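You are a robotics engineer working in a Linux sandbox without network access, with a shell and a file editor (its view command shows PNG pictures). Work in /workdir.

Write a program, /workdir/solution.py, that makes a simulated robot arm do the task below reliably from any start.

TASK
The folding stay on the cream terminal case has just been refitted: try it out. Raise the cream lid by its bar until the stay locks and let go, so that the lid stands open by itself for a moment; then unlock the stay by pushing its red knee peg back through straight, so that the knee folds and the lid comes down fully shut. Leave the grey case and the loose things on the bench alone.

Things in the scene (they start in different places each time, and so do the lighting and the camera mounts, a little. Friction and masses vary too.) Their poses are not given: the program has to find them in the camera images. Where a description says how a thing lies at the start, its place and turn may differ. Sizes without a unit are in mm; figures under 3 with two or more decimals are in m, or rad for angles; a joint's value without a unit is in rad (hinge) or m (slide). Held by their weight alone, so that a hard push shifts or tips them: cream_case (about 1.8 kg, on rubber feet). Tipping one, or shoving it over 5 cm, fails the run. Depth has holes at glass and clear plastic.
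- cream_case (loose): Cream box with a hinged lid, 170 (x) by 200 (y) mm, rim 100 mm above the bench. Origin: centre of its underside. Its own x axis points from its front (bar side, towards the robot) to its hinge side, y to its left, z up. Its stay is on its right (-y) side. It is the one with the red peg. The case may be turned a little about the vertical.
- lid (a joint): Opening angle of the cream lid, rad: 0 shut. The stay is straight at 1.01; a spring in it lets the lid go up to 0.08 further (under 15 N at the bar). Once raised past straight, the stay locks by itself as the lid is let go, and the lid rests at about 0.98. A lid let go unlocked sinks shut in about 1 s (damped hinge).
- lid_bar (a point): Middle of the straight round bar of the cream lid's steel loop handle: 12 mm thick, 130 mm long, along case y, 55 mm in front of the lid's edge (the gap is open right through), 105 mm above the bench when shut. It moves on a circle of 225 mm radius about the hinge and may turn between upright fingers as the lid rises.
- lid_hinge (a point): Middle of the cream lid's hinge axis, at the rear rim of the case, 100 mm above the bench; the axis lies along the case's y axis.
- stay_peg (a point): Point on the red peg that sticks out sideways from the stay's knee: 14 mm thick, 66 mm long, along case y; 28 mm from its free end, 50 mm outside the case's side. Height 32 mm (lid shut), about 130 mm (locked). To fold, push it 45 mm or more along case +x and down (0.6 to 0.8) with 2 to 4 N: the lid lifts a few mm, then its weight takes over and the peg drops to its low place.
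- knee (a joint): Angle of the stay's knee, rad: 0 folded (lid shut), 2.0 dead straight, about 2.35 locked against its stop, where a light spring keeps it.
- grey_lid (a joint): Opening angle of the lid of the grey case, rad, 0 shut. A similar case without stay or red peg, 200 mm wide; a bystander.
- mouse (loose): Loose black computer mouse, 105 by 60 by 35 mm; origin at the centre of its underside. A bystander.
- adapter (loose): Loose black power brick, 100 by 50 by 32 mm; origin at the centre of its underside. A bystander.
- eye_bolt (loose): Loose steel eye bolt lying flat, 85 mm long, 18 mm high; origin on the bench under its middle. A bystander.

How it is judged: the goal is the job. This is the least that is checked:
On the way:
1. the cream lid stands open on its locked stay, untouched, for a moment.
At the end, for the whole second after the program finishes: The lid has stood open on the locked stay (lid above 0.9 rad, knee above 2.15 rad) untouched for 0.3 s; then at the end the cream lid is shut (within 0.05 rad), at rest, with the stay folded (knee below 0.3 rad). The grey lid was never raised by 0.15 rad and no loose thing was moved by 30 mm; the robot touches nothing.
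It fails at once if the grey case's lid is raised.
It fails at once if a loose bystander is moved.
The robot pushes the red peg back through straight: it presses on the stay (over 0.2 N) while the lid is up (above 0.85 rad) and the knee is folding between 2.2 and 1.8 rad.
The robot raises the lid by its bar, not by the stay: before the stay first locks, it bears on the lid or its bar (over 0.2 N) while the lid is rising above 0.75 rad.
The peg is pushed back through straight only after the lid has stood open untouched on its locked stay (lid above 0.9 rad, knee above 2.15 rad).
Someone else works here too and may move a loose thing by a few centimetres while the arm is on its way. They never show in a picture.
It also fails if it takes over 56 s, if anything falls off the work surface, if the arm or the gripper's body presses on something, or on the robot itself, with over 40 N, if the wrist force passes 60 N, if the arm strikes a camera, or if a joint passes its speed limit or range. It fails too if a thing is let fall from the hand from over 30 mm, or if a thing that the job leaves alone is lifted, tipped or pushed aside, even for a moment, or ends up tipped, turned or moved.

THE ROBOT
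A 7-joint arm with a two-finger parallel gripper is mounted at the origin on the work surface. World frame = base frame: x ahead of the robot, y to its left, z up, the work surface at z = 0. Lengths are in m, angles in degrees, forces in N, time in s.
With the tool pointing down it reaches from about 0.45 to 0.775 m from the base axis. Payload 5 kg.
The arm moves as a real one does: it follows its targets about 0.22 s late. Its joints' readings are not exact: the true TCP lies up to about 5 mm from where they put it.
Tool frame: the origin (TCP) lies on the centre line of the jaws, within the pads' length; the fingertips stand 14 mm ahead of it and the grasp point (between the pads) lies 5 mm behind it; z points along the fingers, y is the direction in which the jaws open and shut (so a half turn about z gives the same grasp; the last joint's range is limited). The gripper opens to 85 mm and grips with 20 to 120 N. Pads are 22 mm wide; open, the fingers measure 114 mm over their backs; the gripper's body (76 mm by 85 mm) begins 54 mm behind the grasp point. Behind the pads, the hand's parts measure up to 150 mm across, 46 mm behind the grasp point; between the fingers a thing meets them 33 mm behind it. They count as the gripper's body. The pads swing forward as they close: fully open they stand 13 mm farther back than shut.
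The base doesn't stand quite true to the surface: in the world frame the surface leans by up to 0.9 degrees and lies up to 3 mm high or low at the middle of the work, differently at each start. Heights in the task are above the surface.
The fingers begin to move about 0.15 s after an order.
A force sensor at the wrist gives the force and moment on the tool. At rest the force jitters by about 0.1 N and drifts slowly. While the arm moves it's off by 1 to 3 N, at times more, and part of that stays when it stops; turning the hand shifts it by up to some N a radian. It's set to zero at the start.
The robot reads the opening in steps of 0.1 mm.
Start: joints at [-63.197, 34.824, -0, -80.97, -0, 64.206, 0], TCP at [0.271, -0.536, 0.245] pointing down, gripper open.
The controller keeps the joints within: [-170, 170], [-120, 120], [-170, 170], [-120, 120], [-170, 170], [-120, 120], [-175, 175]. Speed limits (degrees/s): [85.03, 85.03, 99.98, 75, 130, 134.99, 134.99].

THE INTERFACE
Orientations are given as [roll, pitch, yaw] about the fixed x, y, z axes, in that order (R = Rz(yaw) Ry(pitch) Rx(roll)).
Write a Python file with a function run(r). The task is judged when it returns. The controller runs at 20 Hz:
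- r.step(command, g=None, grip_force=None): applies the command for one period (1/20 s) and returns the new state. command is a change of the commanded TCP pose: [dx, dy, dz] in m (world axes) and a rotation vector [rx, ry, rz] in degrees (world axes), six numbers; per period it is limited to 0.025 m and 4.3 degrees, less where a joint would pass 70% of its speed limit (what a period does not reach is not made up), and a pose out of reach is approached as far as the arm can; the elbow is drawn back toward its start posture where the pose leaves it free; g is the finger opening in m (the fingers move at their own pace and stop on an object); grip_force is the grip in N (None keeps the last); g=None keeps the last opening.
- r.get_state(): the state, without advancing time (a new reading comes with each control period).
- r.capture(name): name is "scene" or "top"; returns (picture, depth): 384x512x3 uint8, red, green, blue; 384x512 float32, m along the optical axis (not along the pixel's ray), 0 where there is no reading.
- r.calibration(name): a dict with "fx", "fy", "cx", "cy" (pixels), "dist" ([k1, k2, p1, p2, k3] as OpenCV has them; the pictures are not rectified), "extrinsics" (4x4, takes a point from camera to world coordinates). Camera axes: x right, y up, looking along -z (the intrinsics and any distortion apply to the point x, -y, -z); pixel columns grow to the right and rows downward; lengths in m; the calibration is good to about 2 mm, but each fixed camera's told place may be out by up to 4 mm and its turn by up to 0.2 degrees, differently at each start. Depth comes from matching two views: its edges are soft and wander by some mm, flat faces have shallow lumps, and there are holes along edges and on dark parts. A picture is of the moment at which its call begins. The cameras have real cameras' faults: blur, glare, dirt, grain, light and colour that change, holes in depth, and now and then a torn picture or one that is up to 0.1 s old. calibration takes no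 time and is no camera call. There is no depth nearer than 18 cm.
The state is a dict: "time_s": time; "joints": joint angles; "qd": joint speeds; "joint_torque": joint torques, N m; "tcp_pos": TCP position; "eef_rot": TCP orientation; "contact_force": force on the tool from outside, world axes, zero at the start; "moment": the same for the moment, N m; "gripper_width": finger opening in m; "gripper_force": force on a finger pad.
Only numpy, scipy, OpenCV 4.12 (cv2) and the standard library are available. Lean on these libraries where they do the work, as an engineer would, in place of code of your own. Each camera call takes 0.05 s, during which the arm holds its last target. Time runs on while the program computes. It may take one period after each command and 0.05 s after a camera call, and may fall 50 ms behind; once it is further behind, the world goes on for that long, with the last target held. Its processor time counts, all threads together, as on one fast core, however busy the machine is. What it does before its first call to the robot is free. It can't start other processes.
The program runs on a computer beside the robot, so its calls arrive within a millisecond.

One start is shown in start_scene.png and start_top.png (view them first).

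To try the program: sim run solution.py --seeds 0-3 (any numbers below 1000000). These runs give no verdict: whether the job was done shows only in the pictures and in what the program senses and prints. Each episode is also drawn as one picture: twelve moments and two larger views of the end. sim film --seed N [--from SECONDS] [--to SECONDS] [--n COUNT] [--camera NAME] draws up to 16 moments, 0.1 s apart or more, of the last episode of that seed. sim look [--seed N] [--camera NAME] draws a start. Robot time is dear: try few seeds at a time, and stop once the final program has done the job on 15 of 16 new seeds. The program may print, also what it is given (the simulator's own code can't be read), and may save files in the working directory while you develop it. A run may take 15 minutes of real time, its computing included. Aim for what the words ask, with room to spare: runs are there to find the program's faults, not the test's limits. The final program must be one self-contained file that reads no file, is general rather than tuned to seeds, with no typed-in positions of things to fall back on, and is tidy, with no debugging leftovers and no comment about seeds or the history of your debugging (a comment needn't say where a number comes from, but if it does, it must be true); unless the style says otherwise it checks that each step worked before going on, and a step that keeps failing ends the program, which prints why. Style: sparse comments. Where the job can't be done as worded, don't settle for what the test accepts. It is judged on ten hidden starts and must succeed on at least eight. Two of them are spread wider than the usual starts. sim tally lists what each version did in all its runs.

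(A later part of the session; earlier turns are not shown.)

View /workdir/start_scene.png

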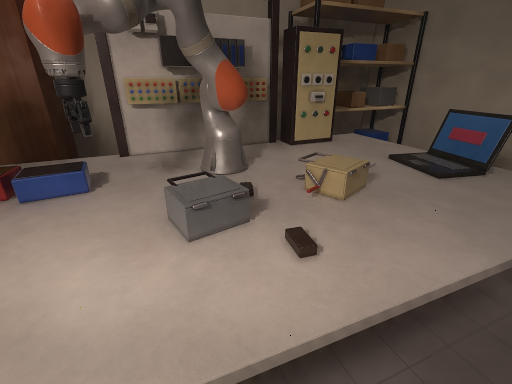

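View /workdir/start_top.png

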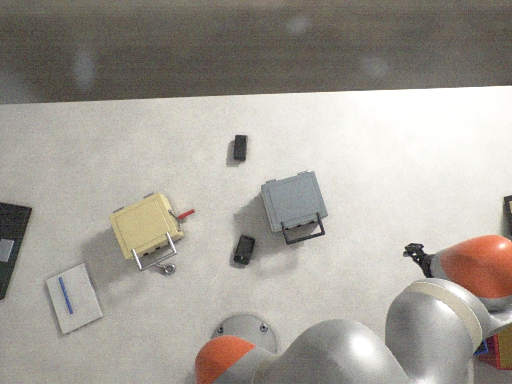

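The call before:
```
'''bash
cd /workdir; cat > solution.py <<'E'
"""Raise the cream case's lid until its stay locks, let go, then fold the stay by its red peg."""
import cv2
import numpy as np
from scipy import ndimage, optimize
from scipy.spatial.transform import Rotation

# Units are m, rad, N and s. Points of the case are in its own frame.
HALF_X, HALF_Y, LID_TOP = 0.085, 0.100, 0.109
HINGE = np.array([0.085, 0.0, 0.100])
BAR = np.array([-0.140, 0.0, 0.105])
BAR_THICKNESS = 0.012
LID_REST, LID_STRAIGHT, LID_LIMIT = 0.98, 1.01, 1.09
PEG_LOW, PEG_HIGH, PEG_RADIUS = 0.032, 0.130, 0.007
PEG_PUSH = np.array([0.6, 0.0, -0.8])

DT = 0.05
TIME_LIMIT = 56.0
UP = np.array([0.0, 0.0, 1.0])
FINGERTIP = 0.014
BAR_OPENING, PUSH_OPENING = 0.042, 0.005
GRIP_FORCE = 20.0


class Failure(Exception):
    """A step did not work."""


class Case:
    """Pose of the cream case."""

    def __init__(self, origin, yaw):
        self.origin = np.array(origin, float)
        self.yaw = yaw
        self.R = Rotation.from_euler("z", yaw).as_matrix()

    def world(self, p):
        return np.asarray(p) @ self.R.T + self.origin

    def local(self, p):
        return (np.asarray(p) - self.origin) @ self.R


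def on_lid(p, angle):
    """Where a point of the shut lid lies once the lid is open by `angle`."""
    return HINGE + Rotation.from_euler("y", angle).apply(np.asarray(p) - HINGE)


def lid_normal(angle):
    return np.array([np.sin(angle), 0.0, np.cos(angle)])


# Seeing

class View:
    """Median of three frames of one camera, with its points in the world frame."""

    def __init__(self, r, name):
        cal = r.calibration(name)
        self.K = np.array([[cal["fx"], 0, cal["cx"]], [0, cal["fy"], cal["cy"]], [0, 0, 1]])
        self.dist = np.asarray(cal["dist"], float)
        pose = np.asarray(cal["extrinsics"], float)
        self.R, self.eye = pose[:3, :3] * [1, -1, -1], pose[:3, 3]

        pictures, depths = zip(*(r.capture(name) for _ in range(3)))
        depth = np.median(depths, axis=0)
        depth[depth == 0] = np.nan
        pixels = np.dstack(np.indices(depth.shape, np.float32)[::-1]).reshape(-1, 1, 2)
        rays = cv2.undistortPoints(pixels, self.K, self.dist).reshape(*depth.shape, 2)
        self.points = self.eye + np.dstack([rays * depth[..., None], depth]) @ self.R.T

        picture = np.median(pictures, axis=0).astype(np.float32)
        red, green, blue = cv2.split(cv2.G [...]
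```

```text
seed 2: ran (46.07 s, 0.17 s of it while the program computed)
  peaks (forces smoothed over 0.04 s; joint_speed as a share of its limit): {'wrist_N': 13.76, 'joint_speed': 0.55}; upsets: ['cream_case was moved 19 mm at 4.0 s']
  printed:
      fit [1.1 7.4] -2.5 q=0.19;peg [ -16.2 -176.    32. ]
    case [617.  159.6   1.8] -12.0
      fit [-4.4 -5.2] 0.6 q=0.22;  fit [16.6 -9.1] 0.2 q=0.21;open_lid: the case has been moved
      fit [1.4 6.9] -1.9 q=0.19;peg [ -17.1 -176.    32. ]
    case [634.4 150.5   0.9] -11.9
      fit [-6.7 -4.3] 0.9 q=0.21;  fit [0.2 0.6] -0.2 q=0.21;  fit [-0.2  0.2] 0.0 q=0.21;lid 0.97
    The lid stands by itself at 0.97 rad.
    peg [ -20.9 -175.   130. ]
    fold_stay: the hand met more than 12 N on its way
    peg [ -21.3 -175.   130. ]
    fold_stay: the hand met more than 12 N on its way
    Stopped: too little time is left for fold_stay.
    id 3154877
seed 2 drawn, picture: /workdir/pics/film_8_2.png
1 run
13.47 grip_bar/open_lid [-140.    0.  100.] [-140.   -0.  100.] [-0.4 -0.  -0.1] 42.0 0.0
13.62 grip_bar/open_lid [-140.    0.  100.] [-140.   -0.  100.] [-0.2  0.   0.1] 40.8 0.0
13.77 grip_bar/open_lid [-140.    0.  100.] [-140.   -0.  100.] [-0.2  0.1 -0.1] 39.0 0.0
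13.92 grip_bar/open_lid [-140.    0.  100.] [-140.   -0.  100.] [-0.2  0.1 -0. ] 37.3 0.0
14.07 grip_bar/open_lid [-140.    0.  100.] [-140.   -0.  100.] [-0.2 -0.  -0. ] 35.5 0.0
14.22 grip_bar/open_lid [-140.    0.  100.] [-140.   -0.  100.] [-0.2  0.1 -0.1] 33.6 0.0
14.37 grip_bar/open_lid [-140.    0.  100.] [-140.   -0.  100.] [-0.2  0.1 -0.1] 31.8 0.0
14.52 grip_bar/open_lid [-140.    0.  100.] [-140.   -0.  100.] [-0.2  0.  -0.2] 30.0 0.0
14.67 grip_bar/open_lid [-140.    0.  100.] [-140.   -0.  100.] [-0.1  0.3  0.1] 28.2 0.0
14.82 grip_bar/open_lid [-140.    0.  100.] [-140.   -0.  100.] [-0.2 -0.  -0.1] 26.4 0.0
14.97 grip_bar/open_lid [-140.    0.  100.] [-140.   -0.  100.] [-0.3  0.  -0.1] 24.6 0.0
15.12 grip_bar/open_lid [-140.    0.  100.] [-140.   -0.  100.] [-0.3  0.  -0. ] 22.9 0.0
15.27 grip_bar/open_lid [-140.    0.  100.] [-140.   -0.  100.] [-0.2  0.  -0.1] 21.1 0.0
15.42 grip_bar/open_lid [-140.    0.  100.] [-140.   -0.  100.] [-0.2  0.  -0.1] 19.2 0.0
15.57 grip_bar/open_lid [-140.    0.  100.] [-140.1   -0.   100. ] [-2.2  0.4  1.1] 17.4 0.9
15.72 line/grip_bar [-140.7   -0.   100. ] [-140.7   -0.    99.9] [-9.4  0.2  5.8] 15.7 4.6
15.87 line/grip_bar [-142.5   -0.   100. ] [-140.6   -0.   100. ] [-0.4  0.5  0.1] 18.4 0.0
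16.02 wait/grip_bar [-142.7    0.   100. ] [-141.8   -0.   100. ] [-0.2 -0.1  0.5] 18.4 0.0
16.17 grip_bar/open_lid [-142.7    0.   100. ] [-142.5    0.   100. ] [-0.3  0.2  0.1] 18.4 0.0
16.32 grip_bar/open_lid [-142.7    0.   100. ] [-142.7   -0.   100. ] [-0.2  0.1  0.1] 18.4 0.0
16.47 grip_bar/open_lid [-142.7    0.   100. ] [-142.7   -0.   100. ] [-0.2  0.   0.1] 12.5 0.0
16.62 grip_bar/open_lid [-142.7    0.   100. ] [-142.9   -0.   100. ] [-2.7 -0.   2.3] 11.3 19.8
16.77 wait/grip_bar [-142.7    0.   100. ] [-142.9    0.   100. ] [-2.3  0.1  2.4] 11.3 19.8
16.92 wait/grip_bar [-142.7    0.   100. ] [-142.9   -0.   100. ] [-2.4 -0.   2.3] 11.3 19.8
16.97 carry/raise_lid [-142.8    0.   100.1] [-142.9   -0.   100. ] [-2.4 -0.1  2.4] 11.3 19.8 a=0.000 rad 2.4 tan -2.4 off [-2.8  0.  -5. ]
17.17 carry/raise_lid [-143.     0.   101.8] [-142.9   -0.   100.2] [-0.6  0.3 -2.5] 11.1 19.5 a=0.008 rad 0.6 tan 2.5 off [-3.  0. -5.]
17.37 carry/raise_lid [-142.8    0.   105.9] [-142.9   -0.   102.1] [ 0.8  0.4 -2.9] 11.1 19.5 a=0.026 rad -0.9 tan 2.9 off [-3.  0. -5.]
17.57 carry/raise_lid [-142.3    0.   112.3] [-142.8   -0.1  106. ] [ 0.7 -0.2 -3.6] 11.1 19.4 a=0.055 rad -0.9 tan 3.5 off [-2.9  0.  -5. ]
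17.77 carry/raise_lid [-141.4    0.   120.6] [-142.4   -0.2  112.2] [-0.4 -1.4 -4.4] 11.1 19.4 a=0.092 rad 0.0 tan 4.4 off [-2.8  0.  -5. ]
17.97 carry/raise_lid [-140.    -0.   130.9] [-141.6   -0.2  120.4] [-1.1 -2.4 -3.9] 11.1 19.5 a=0.138 rad 0.6 tan 4.0 off [-2.8  0.  -5. ]
18.17 carry/raise_lid [-137.9    0.   142.6] [-140.2   -0.3  130.5] [-1.6 -3.4 -3.5] 11.1 19.5 a=0.191 rad 0.9 tan 3.7 off [-2.9  0.  -5. ]
18.37 carry/raise_lid [-134.8   -0.   155.6] [-138.1   -0.3  142.1] [-2.2 -3.4 -3. ] 11.1 19.5 a=0.250 rad 1.4 tan 3.5 off [-3.  0. -5.]
18.57 carry/raise_lid [-130.6   -0.   169.5] [-135.1   -0.3  155. ] [-3.1 -2.7 -3.6] 11.1 19.5 a=0.315 rad 1.8 tan 4.3 off [-3.2  0.  -4.9]
18.77 carry/raise_lid [-125.3   -0.   183.7] [-130.9   -0.3  168.7] [-2.9 -2.9 -2.9] 11.1 19.5 a=0.382 rad 1.6 tan 3.8 off [-3.4  0.  -4.8]
18.97 carry/raise_lid [-118.9    0.   197.9] [-125.7   -0.3  182.8] [-3.9 -2.9 -2.8] 11.1 19.5 a=0.451 rad 2.3 tan 4.2 off [-3.6  0.  -4.7]
19.17 carry/raise_lid [-111.6    0.   211.7] [-119.4   -0.3  196.9] [-5.4 -3.5 -1.3] 11.1 19.5 a=0.521 rad 4.0 tan 3.8 off [-3.9  0.  -4.6]
19.37 carry/raise_lid [-103.6   -0.   224.8] [-112.2   -0.3  210.7] [-5.  -4.1 -1.3] 11.1 19.5 a=0.589 rad 3.5 tan 3.8 off [-4.2  0.  -4.4]
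19.57 carry/raise_lid [-95.1   0.  236.7] [-104.2   -0.3  223.8] [-5.  -4.3 -0.8] 11.1 19.5 a=0.654 rad 3.5 tan 3.6 off [-4.6  0.  -4.1]
19.77 carry/raise_lid [-86.6  -0.  247.4] [-95.8  -0.3 235.8] [-5.  -4.4  0.1] 11.1 19.5 a=0.715 rad 3.9 tan 3.2 off [-4.9  0.  -3.9]
19.97 carry/raise_lid [-78.3   0.  256.6] [-87.3  -0.3 246.5] [-4.9 -4.7 -0.1] 11.1 19.6 a=0.770 rad 3.4 tan 3.5 off [-5.2  0.  -3.6]
20.17 carry/raise_lid [-70.8   0.  264.3] [-79.1  -0.4 255.7] [-4.9 -5.7  0.4] 11.1 19.5 a=0.817 rad 3.7 tan 3.3 off [-5.5  0.  -3.3]
20.37 carry/raise_lid [-64.3   0.  270.3] [-71.6  -0.4 263.5] [-4.  -6.  -0.6] 11.1 19.5 a=0.857 rad 2.2 tan 3.4 off [-5.8  0.  -3. ]
20.57 carry/raise_lid [-59.1  -0.  274.8] [-65.   -0.5 269.7] [-3.5 -5.7 -0.4] 11.1 19.5 a=0.887 rad 1.9 tan 3.0 off [-5.9  0.  -2.8]
20.77 carry/raise_lid [-55.5   0.  277.8] [-59.8  -0.5 274.2] [-3.3 -5.5  0.3] 11.1 19.5 a=0.908 rad 2.3 tan 2.4 off [-6.1  0.  -2.6]
20.97 carry/raise_lid [-53.7   0.  279.4] [-56.2  -0.5 277.3] [-2.7 -6.6 -0.2] 11.1 19.5 a=0.919 rad 1.5 tan 2.3 off [-6.2  0.  -2.5]
21.17 carry/raise_lid [-52.8   0.  280.2] [-54.3  -0.5 278.9] [-2.2 -6.1 -1.1] 11.1 19.5 a=0.924 rad 0.5 tan 2.4 off [-6.2  0.  -2.4]
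21.27 carry/raise_lid [-51.4   0.  281.2] [-53.7  -0.5 279.4] [-2.  -5.6 -1.9] 11.1 19.4 a=0.932 rad -0.3 tan 2.7 off [-6.2  0.  -2.4]
21.32 carry/raise_lid [-50.6   0.  281.7] [-53.3  -0.5 279.7] [-2.  -5.4 -1.8] 11.1 19.4 a=0.936 rad -0.3 tan 2.6 off [-6.2  0.  -2.4]
21.37 carry/raise_lid [-49.9  -0.  282.2] [-52.8  -0.5 280.1] [-2.1 -5.6 -1.8] 11.1 19.4 a=0.940 rad -0.3 tan 2.8 off [-6.2  0.  -2.4]
21.42 carry/raise_lid [-49.1  -0.  282.7] [-52.2  -0.5 280.6] [-2.7 -6.2 -0.8] 11.1 19.5 a=0.944 rad 1.0 tan 2.6 off [-6.2  0.  -2.4]
21.47 carry/raise_lid [-48.4  -0.  283.3] [-51.5  -0.5 281. ] [-2.9 -6.2 -0.5] 11.1 19.5 a=0.948 rad 1.3 tan 2.6 off [-6.2  0.  -2.4]
21.52 carry/raise_lid [-47.7   0.  283.8] [-50.9  -0.5 281.5] [-2.9 -6.2 -0.2] 11.1 19.6 a=0.952 rad 1.5 tan 2.5 off [-6.3  0.  -2.4]
21.57 carry/raise_lid [-47.    0.  284.4] [-50.2  -0.5 282. ] [-3.3 -6.5  0.6] 11.1 19.7 a=0.956 rad 2.4 tan 2.4 off [-6.3  0.  -2.3]
21.62 carry/raise_lid [-46.3   0.  284.9] [-49.5  -0.5 282.6] [-3.7 -6.5  0.8] 11.1 19.6 a=0.960 rad 2.7 tan 2.6 off [-6.3  0.  -2.3]
21.67 carry/raise_lid [-45.6   0.  285.5] [-48.8  -0.5 283.1] [-3.8 -6.5  1.2] 11.1 19.6 a=0.964 rad 3.2 tan 2.4 off [-6.4  0.  -2.2]
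21.72 carry/raise_lid [-44.9  -0.  286.1] [-48.1  -0.5 283.6] [-4.8 -7.3  2.3] 11.1 19.7 a=0.968 rad 4.6 tan 2.7 off [-6.4  0.  -2.1]
21.77 carry/raise_lid [-44.2  -0.  286.7] [-47.4  -0.5 284.2] [-3.5 -6.7  1. ] 11.1 19.6 a=0.972 rad 2.8 tan 2.3 off [-6.5  0.  -2. ]
21.82 carry/raise_lid [-43.5  -0.  287.2] [-46.6  -0.5 284.7] [-2.8 -6.4  0.2] 11.1 19.6 a=0.976 rad 1.8 tan 2.2 off [-6.5  0.  -1.9]
21.87 carry/raise_lid [-42.7   0.  287.8] [-45.9  -0.5 285.3] [-2.5 -6.7  0.5] 11.1 19.5 a=0.980 rad 1.8 tan 1.8 off [-6.6  0.  -1.9]
21.92 carry/raise_lid [-42.8   0.  287.8] [-45.2  -0.5 285.8] [-2.  -6.4 -0.3] 11.1 19.5 a=0.980 rad 0.9 tan 1.9 off [-6.6  0.  -1.8]
21.97 carry/raise_lid [-42.4  -0.  288.1] [-44.5  -0.5 286.4] [-2.  -6.3 -0.9] 11.1 19.4 a=0.982 rad 0.4 tan 2.1 off [-6.6  0.  -1.8]
22.02 carry/raise_lid [-42.   -0.  288.3] [-44.   -0.5 286.8] [-1.6 -6.6 -0.9] 11.1 19.5 a=0.984 rad 0.1 tan 1.8 off [-6.6  0.  -1.8]
22.07 carry/raise_lid [-41.7   0.  288.6] [-43.5  -0.5 287.2] [-1.2 -6.1 -1.3] 11.1 19.4 a=0.986 rad -0.4 tan 1.7 off [-6.6  0.  -1.8]
22.12 carry/raise_lid [-41.3  -0.  288.8] [-43.1  -0.5 287.5] [-1.2 -5.7 -1.6] 11.1 19.4 a=0.988 rad -0.7 tan 1.9 off [-6.6  0.  -1.8]
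22.17 carry/raise_lid [-40.9  -0.  289. ] [-42.7  -0.5 287.8] [-1.4 -5.7 -1.8] 11.1 19.4 a=0.990 rad -0.7 tan 2.1 off [-6.6  0.  -1.8]
22.22 carry/raise_lid [-40.5   0.  289.2] [-42.3  -0.5 288. ] [-1.1 -5.3 -1.8] 11.1 19.4 a=0.992 rad -0.9 tan 1.9 off [-6.6  0.  -1.9]
22.27 carry/raise_lid [-40.1  -0.  289.4] [-41.9  -0.5 288.3] [-1.8 -5.8 -0.8] 11.1 19.5 a=0.994 rad 0.3 tan 1.9 off [-6.6  0.  -1.9]
22.32 carry/raise_lid [-39.7   0.  289.7] [-41.5  -0.5 288.6] [-1.9 -5.8 -0.8] 11.1 19.5 a=0.996 rad 0.4 tan 2.1 off [-6.6  0.  -1.9]
22.37 carry/raise_lid [-39.3   0.  289.9] [-41.1  -0.5 288.8] [-2.  -6.  -0.4] 11.1 19.5 a=0.998 rad 0.7 tan 1.9 off [-6.6  0.  -1.9]
22.42 carry/raise_lid [-39.    0.  290.2] [-40.7  -0.5 289. ] [-2.2 -6.2 -0.2] 11.1 19.5 a=1.000 rad 1.0 tan 2.0 off [-6.6  0.  -1.8]
22.47 carry/raise_lid [-38.6   0.  290.4] [-40.4  -0.5 289.3] [-2.4 -6.4 -0.4] 11.1 19.6 a=1.002 rad 1.0 tan 2.2 off [-6.6  0.  -1.8]
22.52 carry/raise_lid [-38.2  -0.  290.7] [-40.   -0.5 289.5] [-2.5 -6.3 -0.3] 11.1 19.6 a=1.004 rad 1.1 tan 2.2 off [-6.6  0.  -1.8]
22.57 carry/raise_lid [-37.9   0.  291. ] [-39.6  -0.5 289.8] [-2.9 -6.8  0.5] 11.1 19.6 a=1.006 rad 2.0 tan 2.2 off [-6.7  0.  -1.8]
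22.62 carry/raise_lid [-37.5  -0.  291.2] [-39.2  -0.5 290. ] [-2.7 -6.7  0.5] 11.1 19.6 a=1.008 rad 1.9 tan 2.0 off [-6.7  0.  -1.7]
22.67 carry/raise_lid [-37.1   0.  291.5] [-38.9  -0.5 290.3] [-2.8 -6.4  0.2] 11.1 19.6 a=1.010 rad 1.7 tan 2.2 off [-6.7  0.  -1.7]
22.72 carry/raise_lid [-36.8  -0.  291.8] [-38.5  -0.5 290.6] [-2.5 -6.1  0. ] 11.1 19.6 a=1.012 rad 1.3 tan 2.1 off [-6.7  0.  -1.6]
22.77 carry/raise_lid [-36.4   0.  292.1] [-38.1  -0.5 290.8] [-2.5 -6.5 -0.1] 11.1 19.5 a=1.014 rad 1.2 tan 2.2 off [-6.8  0.  -1.6]
22.82 carry/raise_lid [-36.1   0.  292.3] [-37.8  -0.5 291.1] [-3.2 -6.4  1.3] 11.1 19.6 a=1.016 rad 2.8 tan 2.0 off [-6.8  0.  -1.6]
22.87 carry/raise_lid [-35.7  -0.  292.6] [-37.4  -0.5 291.4] [-2.1 -6.1 -0.2] 11.1 19.5 a=1.018 rad 0.9 tan 1.8 off [-6.8  0.  -1.5]
22.92 carry/raise_lid [-35.3   0.  292.9] [-37.   -0.5 291.6] [-1.9 -5.9 -0.4] 11.1 19.5 a=1.020 rad 0.6 tan 1.8 off [-6.8  0.  -1.5]
22.97 carry/raise_lid [-35.   -0.  293.1] [-36.6  -0.5 291.9] [-1.7 -5.8 -1.1] 11.1 19.5 a=1.022 rad -0.0 tan 2.0 off [-6.8  0.  -1.5]
23.02 carry/raise_lid [-34.6  -0.  293.3] [-36.3  -0.5 292.1] [-1.4 -5.5 -1.1] 11.1 19.4 a=1.024 rad -0.2 tan 1.8 off [-6.8  0.  -1.5]
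23.07 carry/raise_lid [-34.2   0.  293.6] [-35.9  -0.5 292.4] [-1.4 -5.4 -1.6] 11.1 19.4 a=1.026 rad -0.6 tan 2.0 off [-6.8  0.  -1.5]
23.12 carry/raise_lid [-33.8  -0.  293.8] [-35.5  -0.5 292.6] [-1.6 -6.  -0.6] 11.1 19.5 a=1.028 rad 0.3 tan 1.7 off [-6.8  0.  -1.5]
23.17 carry/raise_lid [-33.4  -0.  294. ] [-35.1  -0.5 292.9] [-1.4 -6.  -0.6] 11.1 19.5 a=1.030 rad 0.2 tan 1.5 off [-6.8  0.  -1.5]
23.22 carry/raise_lid [-33.    0.  294.2] [-34.7  -0.5 293.1] [-1.4 -5.7 -0.5] 11.1 19.5 a=1.032 rad 0.3 tan 1.5 off [-6.8  0.  -1.5]
23.27 carry/raise_lid [-32.6   0.  294.5] [-34.4  -0.5 293.4] [-1.5 -5.9 -0.4] 11.1 19.5 a=1.034 rad 0.4 tan 1.5 off [-6.8  0.  -1.5]
23.32 carry/raise_lid [-32.2   0.  294.7] [-34.   -0.5 293.6] [-1.7 -5.9 -0.1] 11.1 19.5 a=1.036 rad 0.8 tan 1.5 off [-6.9  0.  -1.4]
23.37 carry/raise_lid [-31.8   0.  294.9] [-33.6  -0.5 293.8] [-1.7 -5.7  0.4] 11.1 19.5 a=1.038 rad 1.2 tan 1.2 off [-6.9  0.  -1.4]
23.42 carry/raise_lid [-31.5   0.  295.2] [-33.2  -0.5 294.1] [-1.6 -6.   0.4] 11.1 19.6 a=1.040 rad 1.2 tan 1.2 off [-6.9  0.  -1.4]
23.47 carry/raise_lid [-31.1  -0.  295.4] [-32.8  -0.5 294.3] [-0.3 -6.1 -0.7] 11.1 19.7 a=1.042 rad -0.5 tan 0.6 off [-6.9  0.  -1.4]
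23.52 carry/raise_lid [-30.7   0.  295.6] [-32.4  -0.5 294.5] [-2.4 -5.  -2.9] 11.1 19.5 a=1.044 rad -1.3 tan 3.6 off [-6.9  0.  -1.4]
23.57 carry/raise_lid [-30.3  -0.  295.8] [-32.1  -0.5 294.7] [-2.2 -5.3 -2.8] 11.1 19.5 a=1.046 rad -1.4 tan 3.3 off [-6.9  0.  -1.4]
23.62 carry/raise_lid [-29.9   0.  296. ] [-31.8  -0.5 294.9] [-2.5 -5.  -1.1] 11.1 19.7 a=1.048 rad 0.3 tan 2.7 off [-6.9  0.  -1.4]
23.67 carry/raise_lid [-29.5   0.  296.2] [-31.4  -0.5 295.1] [-2.9 -5.4 -1.9] 11.1 19.6 a=1.050 rad -0.3 tan 3.5 off [-6.9  0.  -1.4]
23.72 carry/raise_lid [-29.1   0.  296.4] [-31.   -0.5 295.3] [-3.2 -5.6 -1.4] 11.1 19.6 a=1.052 rad 0.4 tan 3.5 off [-6.9  0.  -1.4]
23.77 carry/raise_lid [-28.7  -0.  296.6] [-30.6  -0.5 295.6] [-3.4 -5.5 -1.2] 11.1 19.6 a=1.054 rad 0.7 tan 3.5 off [-6.9  0.  -1.4]
23.82 carry/raise_lid [-28.3  -0.  296.9] [-30.2  -0.5 295.8] [-3.5 -5.8 -0.9] 11.1 19.7 a=1.056 rad 0.9 tan 3.5 off [-6.9  0.  -1.4]
23.87 carry/raise_lid [-27.9   0.  297.1] [-29.8  -0.5 296. ] [-3.4 -5.8 -0.7] 11.1 19.7 a=1.058 rad 1.0 tan 3.4 off [-6.9  0.  -1.4]
23.92 carry/raise_lid [-27.5  -0.  297.4] [-29.4  -0.5 296.2] [-5.  -6.4  0.8] 11.1 19.8 a=1.060 rad 3.2 tan 3.9 off [-6.9  0.  -1.4]
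23.97 carry/raise_lid [-27.2   0.  297.6] [-29.1  -0.5 296.5] [-4.1 -6.  -0.3] 11.1 19.7 a=1.062 rad 1.7 tan 3.8 off [-6.9  0.  -1.3]
24.02 carry/raise_lid [-26.8   0.  297.9] [-28.7  -0.5 296.7] [-3.8 -5.8 -0.4] 11.1 19.7 a=1.064 rad 1.5 tan 3.6 off [-7.   0.  -1.2]
24.07 carry/raise_lid [-26.4  -0.  298.2] [-28.3  -0.5 296.9] [-3.8 -5.6 -1. ] 11.1 19.7 a=1.066 rad 1.0 tan 3.8 off [-7.   0.  -1.2]
24.12 carry/raise_lid [-26.    0.  298.4] [-27.9  -0.5 297.2] [-3.4 -5.3 -1.2] 11.1 19.6 a=1.068 rad 0.6 tan 3.6 off [-7.   0.  -1.2]
24.17 carry/raise_lid [-25.7   0.  298.6] [-27.5  -0.5 297.4] [-4.4 -5.6 -0.3] 11.1 19.7 a=1.070 rad 1.9 tan 4.0 off [-7.   0.  -1.2]
24.22 carry/raise_lid [-25.3  -0.  298.9] [-27.1  -0.5 297.6] [-3.3 -5.3 -1.2] 11.1 19.6 a=1.072 rad 0.5 tan 3.5 off [-7.   0.  -1.1]
24.27 carry/raise_lid [-24.9   0.  299.1] [-26.8  -0.5 297.9] [-3.3 -5.2 -1.9] 11.1 19.6 a=1.074 rad -0.1 tan 3.8 off [-7.   0.  -1.1]
24.32 carry/raise_lid [-24.5  -0.  299.3] [-26.4  -0.5 298.1] [-3.2 -5.5 -2.2] 11.1 19.5 a=1.076 rad -0.4 tan 3.9 off [-7.   0.  -1.1]
24.37 carry/raise_lid [-24.1  -0.  299.5] [-26.   -0.4 298.3] [-3.2 -5.3 -2.3] 11.1 19.5 a=1.078 rad -0.6 tan 3.9 off [-7.   0.  -1.1]
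24.42 carry/raise_lid [-23.7  -0.  299.7] [-25.6  -0.4 298.6] [-4.4 -6.1 -1. ] 11.1 19.6 a=1.080 rad 1.2 tan 4.4 off [-7.   0.  -1.1]
24.47 carry/raise_lid [-23.3   0.  299.9] [-25.2  -0.5 298.8] [-3.4 -5.6 -1.6] 11.1 19.6 a=1.082 rad 0.2 tan 3.7 off [-7.   0.  -1.1]
24.52 carry/raise_lid [-22.9   0.  300.1] [-24.8  -0.4 299. ] [-3.8 -5.5 -1.6] 11.1 19.6 a=1.084 rad 0.3 tan 4.1 off [-7.1  0.  -1.1]
24.57 carry/raise_lid [-22.5   0.  300.3] [-24.4  -0.5 299.2] [-3.7 -5.5 -1.5] 11.1 19.6 a=1.086 rad 0.4 tan 3.9 off [-7.1  0.  -1.1]
24.62 carry/raise_lid [-22.1   0.  300.5] [-24.1  -0.5 299.4] [-3.7 -5.5 -1.6] 11.1 19.6 a=1.088 rad 0.3 tan 4.1 off [-7.1  0.  -1.1]
24.67 carry/raise_lid [-21.7   0.  300.7] [-23.7  -0.5 299.6] [-3.9 -5.8 -1.6] 11.1 19.6 a=1.090 rad 0.4 tan 4.2 off [-7.1  0.  -1.1]
24.72 carry/raise_lid [-21.7   0.  300.8] [-23.2  -0.4 299.8] [-1.2 -4.2 -6.6] 11.1 19.4 a=1.090 rad -5.3 tan 4.1 off [-7.1  0.  -1.1]
24.77 carry/raise_lid [-21.6   0.  300.6] [-22.8  -0.4 299.9] [-2.1 -4.4 -5.2] 11.1 19.5 a=1.090 rad -3.6 tan 4.3 off [-7.   0.  -1.2]
24.82 carry/raise_lid [-21.6  -0.  300.5] [-22.5  -0.4 300.1] [-2.4 -4.5 -4.9] 11.1 19.5 a=1.090 rad -3.2 tan 4.4 off [-6.9  0.  -1.3]
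24.87 carry/raise_lid [-21.5   0.  300.4] [-22.3  -0.4 300.2] [-2.7 -4.9 -4.1] 11.1 19.6 a=1.090 rad -2.4 tan 4.3 off [-6.9  0.  -1.4]
24.92 carry/raise_lid [-21.5  -0.  300.4] [-22.2  -0.4 300.2] [-3.  -5.  -3.4] 11.1 19.7 a=1.090 rad -1.6 tan 4.3 off [-6.9  0.  -1.4]
24.97 carry/raise_lid [-21.5   0.  300.3] [-22.1  -0.4 300.2] [-3.7 -5.2 -2.3] 11.1 19.8 a=1.090 rad -0.3 tan 4.4 off [-6.8  0.  -1.5]
25.02 carry/raise_lid [-22.1  -0.  300. ] [-22.   -0.4 300.2] [-4.1 -5.  -1.3] 11.1 19.8 a=1.087 rad 0.7 tan 4.2 off [-6.8  0.  -1.5]
25.07 carry/raise_lid [-22.7   0.  299.7] [-22.   -0.4 300.2] [-4.6 -5.2 -0.4] 11.1 19.9 a=1.084 rad 1.7 tan 4.2 off [-6.9  0.  -1.5]
25.12 carry/raise_lid [-23.3  -0.  299.5] [-22.1  -0.4 300.1] [-4.5 -4.9 -0.1] 11.1 20.0 a=1.081 rad 2.0 tan 4.0 off [-6.9  0.  -1.4]
25.17 carry/raise_lid [-23.9   0.  299.2] [-22.4  -0.3 300. ] [-4.4 -4.6  0.1] 11.1 20.0 a=1.078 rad 2.2 tan 3.9 off [-6.9  0.  -1.4]
25.22 carry/raise_lid [-24.6   0.  299. ] [-22.7  -0.3 299.8] [-4.4 -4.3 -0.2] 11.1 20.0 a=1.075 rad 1.9 tan 3.9 off [-6.9  0.  -1.3]
25.27 carry/raise_lid [-25.2  -0.  298.7] [-23.2  -0.3 299.5] [-3.9 -4.3 -0.9] 11.1 19.9 a=1.072 rad 1.1 tan 3.9 off [-7.   0.  -1.3]
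25.32 carry/raise_lid [-25.8   0.  298.4] [-23.7  -0.3 299.3] [-3.7 -4.4 -2.1] 11.1 19.8 a=1.069 rad -0.0 tan 4.2 off [-7.   0.  -1.2]
25.37 carry/raise_lid [-26.4  -0.  298.1] [-24.2  -0.4 299. ] [-3.1 -4.3 -2.5] 11.1 19.8 a=1.066 rad -0.7 tan 3.9 off [-7.   0.  -1.2]
25.42 carry/raise_lid [-27.    0.  297.8] [-24.8  -0.4 298.8] [-2.5 -4.1 -3.2] 11.1 19.7 a=1.063 rad -1.6 tan 3.8 off [-7.   0.  -1.3]
25.47 carry/raise_lid [-27.6   0.  297.4] [-25.3  -0.4 298.5] [-2.5 -4.  -3.7] 11.1 19.7 a=1.060 rad -2.0 tan 3.9 off [-6.9  0.  -1.3]
25.52 carry/raise_lid [-28.1   0.  297.1] [-25.9  -0.4 298.2] [-1.8 -4.1 -3.9] 11.1 19.6 a=1.057 rad -2.5 tan 3.5 off [-6.9  0.  -1.3]
25.57 carry/raise_lid [-28.7  -0.  296.7] [-26.5  -0.4 297.8] [-1.6 -3.9 -3.6] 11.1 19.6 a=1.054 rad -2.3 tan 3.1 off [-6.9  0.  -1.4]
25.62 carry/raise_lid [-29.3  -0.  296.3] [-27.1  -0.4 297.5] [-1.6 -4.  -3.8] 11.1 19.6 a=1.051 rad -2.5 tan 3.2 off [-6.8  0.  -1.5]
25.67 carry/raise_lid [-29.8  -0.  295.9] [-27.6  -0.4 297.2] [-1.5 -4.  -3.2] 11.1 19.7 a=1.048 rad -2.0 tan 2.8 off [-6.8  0.  -1.5]
25.72 carry/raise_lid [-30.4   0.  295.5] [-28.2  -0.3 296.9] [-1.6 -4.1 -2.7] 11.1 19.7 a=1.045 rad -1.5 tan 2.8 off [-6.8  0.  -1.6]
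25.77 carry/raise_lid [-30.9   0.  295.2] [-28.8  -0.3 296.5] [-1.7 -3.9 -2.1] 11.1 19.8 a=1.042 rad -1.0 tan 2.5 off [-6.8  0.  -1.6]
25.82 carry/raise_lid [-31.5   0.  294.8] [-29.3  -0.3 296.2] [-2.  -3.7 -1.6] 11.1 19.8 a=1.039 rad -0.4 tan 2.6 off [-6.7  0.  -1.7]
25.87 carry/raise_lid [-32.1  -0.  294.5] [-29.9  -0.3 295.8] [-2.  -3.8 -1. ] 11.1 19.9 a=1.036 rad 0.1 tan 2.2 off [-6.7  0.  -1.7]
25.92 carry/raise_lid [-32.7   0.  294.1] [-30.5  -0.3 295.5] [-1.9 -4.  -0.7] 11.1 19.9 a=1.033 rad 0.4 tan 2.0 off [-6.7  0.  -1.7]
25.97 carry/raise_lid [-33.3  -0.  293.8] [-31.   -0.3 295.1] [-2.4 -3.9 -0.2] 11.1 19.9 a=1.030 rad 1.0 tan 2.2 off [-6.7  0.  -1.6]
26.02 carry/raise_lid [-33.9   0.  293.5] [-31.6  -0.3 294.8] [-2.1 -3.8  0. ] 11.1 19.9 a=1.027 rad 1.1 tan 1.8 off [-6.8  0.  -1.6]
26.07 carry/raise_lid [-34.5   0.  293.2] [-32.2  -0.3 294.5] [-2.  -3.7 -0.2] 11.1 19.9 a=1.024 rad 0.8 tan 1.8 off [-6.8  0.  -1.6]
26.12 carry/raise_lid [-35.1   0.  292.9] [-32.7  -0.3 294.1] [-1.6 -4.1 -0.6] 11.1 19.9 a=1.021 rad 0.3 tan 1.7 off [-6.8  0.  -1.6]
26.17 carry/raise_lid [-35.7  -0.  292.6] [-33.3  -0.3 293.8] [-1.2 -3.9 -1.4] 11.1 19.9 a=1.018 rad -0.6 tan 1.7 off [-6.8  0.  -1.6]
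26.22 carry/raise_lid [-36.3  -0.  292.2] [-33.9  -0.3 293.5] [-1.2 -3.6 -1.7] 11.1 19.8 a=1.015 rad -0.8 tan 1.9 off [-6.8  0.  -1.6]
26.27 carry/raise_lid [-36.8   0.  291.8] [-34.5  -0.3 293.1] [-1.  -3.7 -2.4] 11.1 19.8 a=1.012 rad -1.5 tan 2.1 off [-6.8  0.  -1.6]
26.32 carry/raise_lid [-37.4   0.  291.4] [-35.   -0.3 292.8] [-0.6 -3.7 -2.8] 11.1 19.8 a=1.009 rad -2.0 tan 2.0 off [-6.7  0.  -1.6]
26.37 carry/raise_lid [-37.9   0.  291. ] [-35.6  -0.3 292.4] [-0.5 -3.5 -3. ] 11.1 19.7 a=1.006 rad -2.3 tan 2.0 off [-6.7  0.  -1.7]
26.42 carry/raise_lid [-38.5  -0.  290.6] [-36.2  -0.3 292.1] [-0.3 -3.2 -2.5] 11.1 19.8 a=1.003 rad -2.0 tan 1.6 off [-6.7  0.  -1.7]
26.47 carry/raise_lid [-39.   -0.  290.2] [-36.7  -0.3 291.7] [-0.2 -3.4 -2.2] 11.1 19.8 a=1.000 rad -1.7 tan 1.4 off [-6.6  0.  -1.8]
26.52 carry/raise_lid [-39.6  -0.  289.8] [-37.3  -0.3 291.4] [ 0.2 -3.4 -0.8] 11.1 19.9 a=0.997 rad -0.8 tan 0.3 off [-6.6  0.  -1.8]
26.57 carry/raise_lid [-40.1  -0.  289.5] [-37.7  -0.3 291.1] [ 1.2 -4.1  1.3] 11.1 20.1 a=0.994 rad 0.4 tan -1.7 off [-6.6  0.  -1.9]
26.62 carry/raise_lid [-40.7  -0.  289.1] [-38.2  -0.3 290.8] [ 2.1 -4.   3.3] 11.1 20.3 a=0.991 rad 1.6 tan -3.5 off [-6.6  0.  -1.8]
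26.67 carry/raise_lid [-41.3   0.  288.8] [-38.6  -0.2 290.5] [ 3.1 -4.1  5.2] 11.1 20.4 a=0.988 rad 2.7 tan -5.5 off [-6.6  0.  -1.8]
30.02 fold_stay [ -13.7 -494.3  348.8] [ -13.9 -491.6  348.8] [-0.8 -0.1  0. ] 36.1 0.0
31.22 tare/fold_stay [ -38.6 -157.   348.8] [ -33.1 -169.2  348.8] [-0.6  1.7 -0.3] 5.0 0.0
31.32 tare/fold_stay [ -38.6 -157.   348.8] [ -36.4 -160.4  348.8] [-0.2  0.3  0.2] 5.0 0.0
31.42 line/fold_stay [ -38.6 -157.   346.9] [ -37.8 -156.7  348.8] [-0.2 -1.2  0.6] 5.0 0.0
31.52 line/fold_stay [ -38.6 -157.   341.4] [ -38.3 -155.2  348.1] [ 0.4 -1.2  0.3] 5.0 0.0
31.62 line/fold_stay [ -38.6 -157.   332.4] [ -38.5 -154.6  345.4] [ 0.2 -1.5  0.9] 5.0 0.0
31.72 line/fold_stay [ -38.6 -157.   320.4] [ -38.6 -154.4  339.7] [ 0.3 -1.1  1. ] 5.0 0.0
31.82 line/fold_stay [ -38.6 -157.   305.9] [ -38.6 -154.3  331.1] [ 0.9 -1.7  0.9] 5.0 0.0
31.92 line/fold_stay [ -38.6 -157.   289.4] [ -38.5 -154.3  319.5] [ 0.3 -1.4  0.8] 5.0 0.0
32.02 line/fold_stay [ -38.6 -157.   271.9] [ -38.4 -154.2  305.5] [-0.3 -1.1  0.8] 5.0 0.0
32.12 line/fold_stay [ -38.6 -157.   253.9] [ -38.4 -154.2  289.7] [-0.3 -1.9 -0.1] 5.0 0.0
32.22 line/fold_stay [ -38.6 -157.   236.4] [ -38.3 -154.2  272.7] [ 0.3 -1.   0.4] 5.0 0.0
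32.32 line/fold_stay [ -38.6 -157.   220. ] [ -38.3 -154.2  255.3] [ 0.2 -0.8  0.2] 5.0 0.0
32.42 line/fold_stay [ -38.6 -157.   205.4] [ -38.3 -154.2  238.2] [ 0.2 -1.3  0.3] 5.0 0.0
32.52 line/fold_stay [ -38.6 -157.   193.4] [ -38.4 -154.2  222.2] [-0.  -1.1  0.2] 5.0 0.0
32.62 line/fold_stay [ -38.6 -157.   184.4] [ -38.5 -154.2  208. ] [-0.  -1.8 -0.3] 5.0 0.0
32.72 line/fold_stay [ -38.6 -157.   178.9] [ -38.6 -154.2  196.2] [-0.  -1.2 -0.5] 5.0 0.0
32.82 line/fold_stay [ -38.6 -157.   177. ] [ -38.6 -154.3  187.3] [ 0.1 -1.2 -0.6] 5.0 0.0
32.92 line/fold_stay [ -38.6 -157.   175.5] [ -38.7 -154.3  181.6] [-0.4 -1.8 -0.4] 5.0 0.0
33.02 line/fold_stay [ -38.6 -157.   172. ] [ -38.7 -154.3  178.4] [ 0.1 -1.4  0.3] 5.0 0.0
33.12 line/fold_stay [ -38.6 -157.   168.5] [ -38.7 -154.3  175.4] [ 0.1 -1.4 -0.1] 5.0 0.0
33.22 line/fold_stay [ -38.6 -157.   167. ] [ -38.7 -154.3  172.1] [ 0.4 -1.6 -0.2] 5.0 0.0
33.32 line/fold_stay [ -38.4 -157.   166.8] [ -38.7 -154.3  169.4] [ 0.  -1.1 -0.3] 5.0 0.0
33.42 line/fold_stay [ -38.  -157.   166.3] [ -38.7 -154.3  168. ] [ 0.3 -1.4 -0.1] 5.0 0.0
33.52 line/fold_stay [ -37.4 -157.   165.4] [ -38.5 -154.3  167.1] [ 0.1 -1.3  0.2] 5.0 0.0
33.62 line/fold_stay [ -36.4 -157.   164.1] [ -38.1 -154.3  166.3] [-0.1 -1.3  0.4] 5.0 0.0
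33.72 line/fold_stay [ -35.2 -157.   162.6] [ -37.4 -154.3  165.3] [-0.  -1.6  0.4] 5.0 0.0
33.82 line/fold_stay [ -33.8 -157.   160.7] [ -36.5 -154.3  164. ] [ 0.  -1.3  0.2] 5.0 0.0
33.92 line/fold_stay [ -32.2 -157.   158.5] [ -35.3 -154.3  162.5] [-0.2 -1.8 -0. ] 5.0 0.0
34.02 line/fold_stay [ -30.4 -157.   156.1] [ -33.9 -154.3  160.6] [ 0.2 -1.6  0.2] 5.0 0.0
34.12 line/fold_stay [ -28.4 -157.   153.5] [ -32.4 -154.3  158.5] [ 0.2 -1.2  0.4] 5.0 0.0
34.22 line/fold_stay [ -26.3 -157.   150.6] [ -30.6 -154.3  156.2] [ 0.3 -1.1  0.1] 5.0 0.0
34.32 line/fold_stay [ -24.1 -157.   147.7] [ -28.5 -154.3  153.7] [ 2.3 -1.9  5.3] 5.0 2.4
34.42 line/fold_stay [ -21.8 -157.   144.6] [ -26.  -154.3  151.1] [ 4.8 -2.1  7.8] 5.0 3.8
34.52 line/fold_stay [ -19.4 -157.   141.4] [ -23.4 -154.3  148.4] [ 8.4 -2.6  9.5] 5.0 4.7
37.47 fold_stay [ -46.8 -481.9  348.8] [ -46.9 -478.9  348.8] [-0.1 -1.2 -0.1] 5.0 0.0
38.67 tare/fold_stay [ -39.  -157.   348.8] [ -35.2 -169.4  348.8] [-0.1  1.  -0.5] 5.0 0.0
38.77 tare/fold_stay [ -39.  -157.   348.8] [ -37.5 -160.5  348.8] [-0.1  0.2 -0.2] 5.0 0.0
38.87 line/fold_stay [ -39.  -157.   346.9] [ -38.5 -156.8  348.8] [ 0.1 -1.6  0.4] 5.0 0.0
38.97 line/fold_stay [ -39.  -157.   341.4] [ -38.8 -155.3  348.1] [ 0.4 -1.7  0.7] 5.0 0.0
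39.07 line/fold_stay [ -39.  -157.   332.4] [ -39.  -154.7  345.4] [ 0.3 -1.9  0.9] 5.0 0.0
39.17 line/fold_stay [ -39.  -157.   320.4] [ -39.  -154.4  339.7] [ 0.2 -1.8  0.7] 5.0 0.0
39.27 line/fold_stay [ -39.  -157.   305.9] [ -39.  -154.3  331.1] [ 0.1 -1.7  0.4] 5.0 0.0
39.37 line/fold_stay [ -39.  -157.   289.4] [ -38.9 -154.3  319.5] [ 0.9 -2.1  1.4] 5.0 0.0
39.47 line/fold_stay [ -39.  -157.   271.9] [ -38.8 -154.2  305.5] [ 0.6 -1.7  0.8] 5.0 0.0
39.57 line/fold_stay [ -39.  -157.   253.9] [ -38.8 -154.2  289.7] [ 0.  -2.1  0.2] 5.0 0.0
39.67 line/fold_stay [ -39.  -157.   236.4] [ -38.7 -154.2  272.7] [ 0.8 -2.6  0. ] 5.0 0.0
39.77 line/fold_stay [ -39. -157.  220.] [ -38.7 -154.2  255.3] [ 0.5 -1.6 -0.1] 5.0 0.0
39.87 line/fold_stay [ -39.  -157.   205.4] [ -38.7 -154.2  238.2] [ 0.7 -1.8 -0.3] 5.0 0.0
39.97 line/fold_stay [ -39.  -157.   193.4] [ -38.8 -154.2  222.2] [ 0.1 -1.7  0.1] 5.0 0.0
40.07 line/fold_stay [ -39.  -157.   184.4] [ -38.9 -154.2  208. ] [ 0.1 -2.   0.3] 5.0 0.0
40.17 line/fold_stay [ -39.  -157.   178.9] [ -39.  -154.2  196.2] [ 0.4 -2.3 -0.6] 5.0 0.0
40.27 line/fold_stay [ -39. -157.  177.] [ -39.  -154.3  187.3] [ 0.3 -1.9 -0.4] 5.0 0.0
40.37 line/fold_stay [ -39.  -157.   175.5] [ -39.1 -154.3  181.6] [ 0.7 -1.8 -0.6] 5.0 0.0
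40.47 line/fold_stay [ -39. -157.  172.] [ -39.1 -154.3  178.4] [-0.  -1.8  0.2] 5.0 0.0
40.57 line/fold_stay [ -39.  -157.   168.5] [ -39.1 -154.3  175.4] [ 0.1 -1.9  0.4] 5.0 0.0
40.67 line/fold_stay [ -39. -157.  167.] [ -39.1 -154.3  172.1] [ 0.5 -1.7  0.4] 5.0 0.0
40.77 line/fold_stay [ -38.8 -157.   166.8] [ -39.2 -154.3  169.4] [ 0.2 -1.7  0.1] 5.0 0.0
40.87 line/fold_stay [ -38.4 -157.   166.3] [ -39.1 -154.3  168. ] [ 0.4 -1.7  0.2] 5.0 0.0
40.97 line/fold_stay [ -37.8 -157.   165.4] [ -38.9 -154.3  167.1] [ 0.5 -1.6 -0. ] 5.0 0.0
41.07 line/fold_stay [ -36.8 -157.   164.1] [ -38.5 -154.3  166.3] [ 0.5 -2.1  0.2] 5.0 0.0
41.17 line/fold_stay [ -35.6 -157.   162.6] [ -37.8 -154.3  165.3] [ 0.2 -2.1  0.3] 5.0 0.0
41.27 line/fold_stay [ -34.2 -157.   160.7] [ -36.9 -154.3  164. ] [ 0.5 -2.   0.7] 5.0 0.0
41.37 line/fold_stay [ -32.6 -157.   158.5] [ -35.7 -154.3  162.5] [ 0.2 -2.   0.3] 5.0 0.0
41.47 line/fold_stay [ -30.8 -157.   156.1] [ -34.3 -154.3  160.6] [ 0.3 -1.8 -0.1] 5.0 0.0
41.57 line/fold_stay [ -28.8 -157.   153.5] [ -32.8 -154.3  158.5] [ 0.5 -2.3  0.3] 5.0 0.0
41.67 line/fold_stay [ -26.7 -157.   150.6] [ -31.  -154.3  156.2] [ 0.2 -2.   0.4] 5.0 0.0
41.77 line/fold_stay [ -24.5 -157.   147.7] [ -28.9 -154.3  153.7] [ 1.4 -2.7  4.9] 5.0 2.4
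41.87 line/fold_stay [ -22.2 -157.   144.6] [ -26.4 -154.3  151.1] [ 5.  -3.3  7.5] 5.0 3.8
41.97 line/fold_stay [ -19.8 -157.   141.4] [ -23.8 -154.4  148.4] [ 8.4 -3.2  9.7] 5.0 4.7
```

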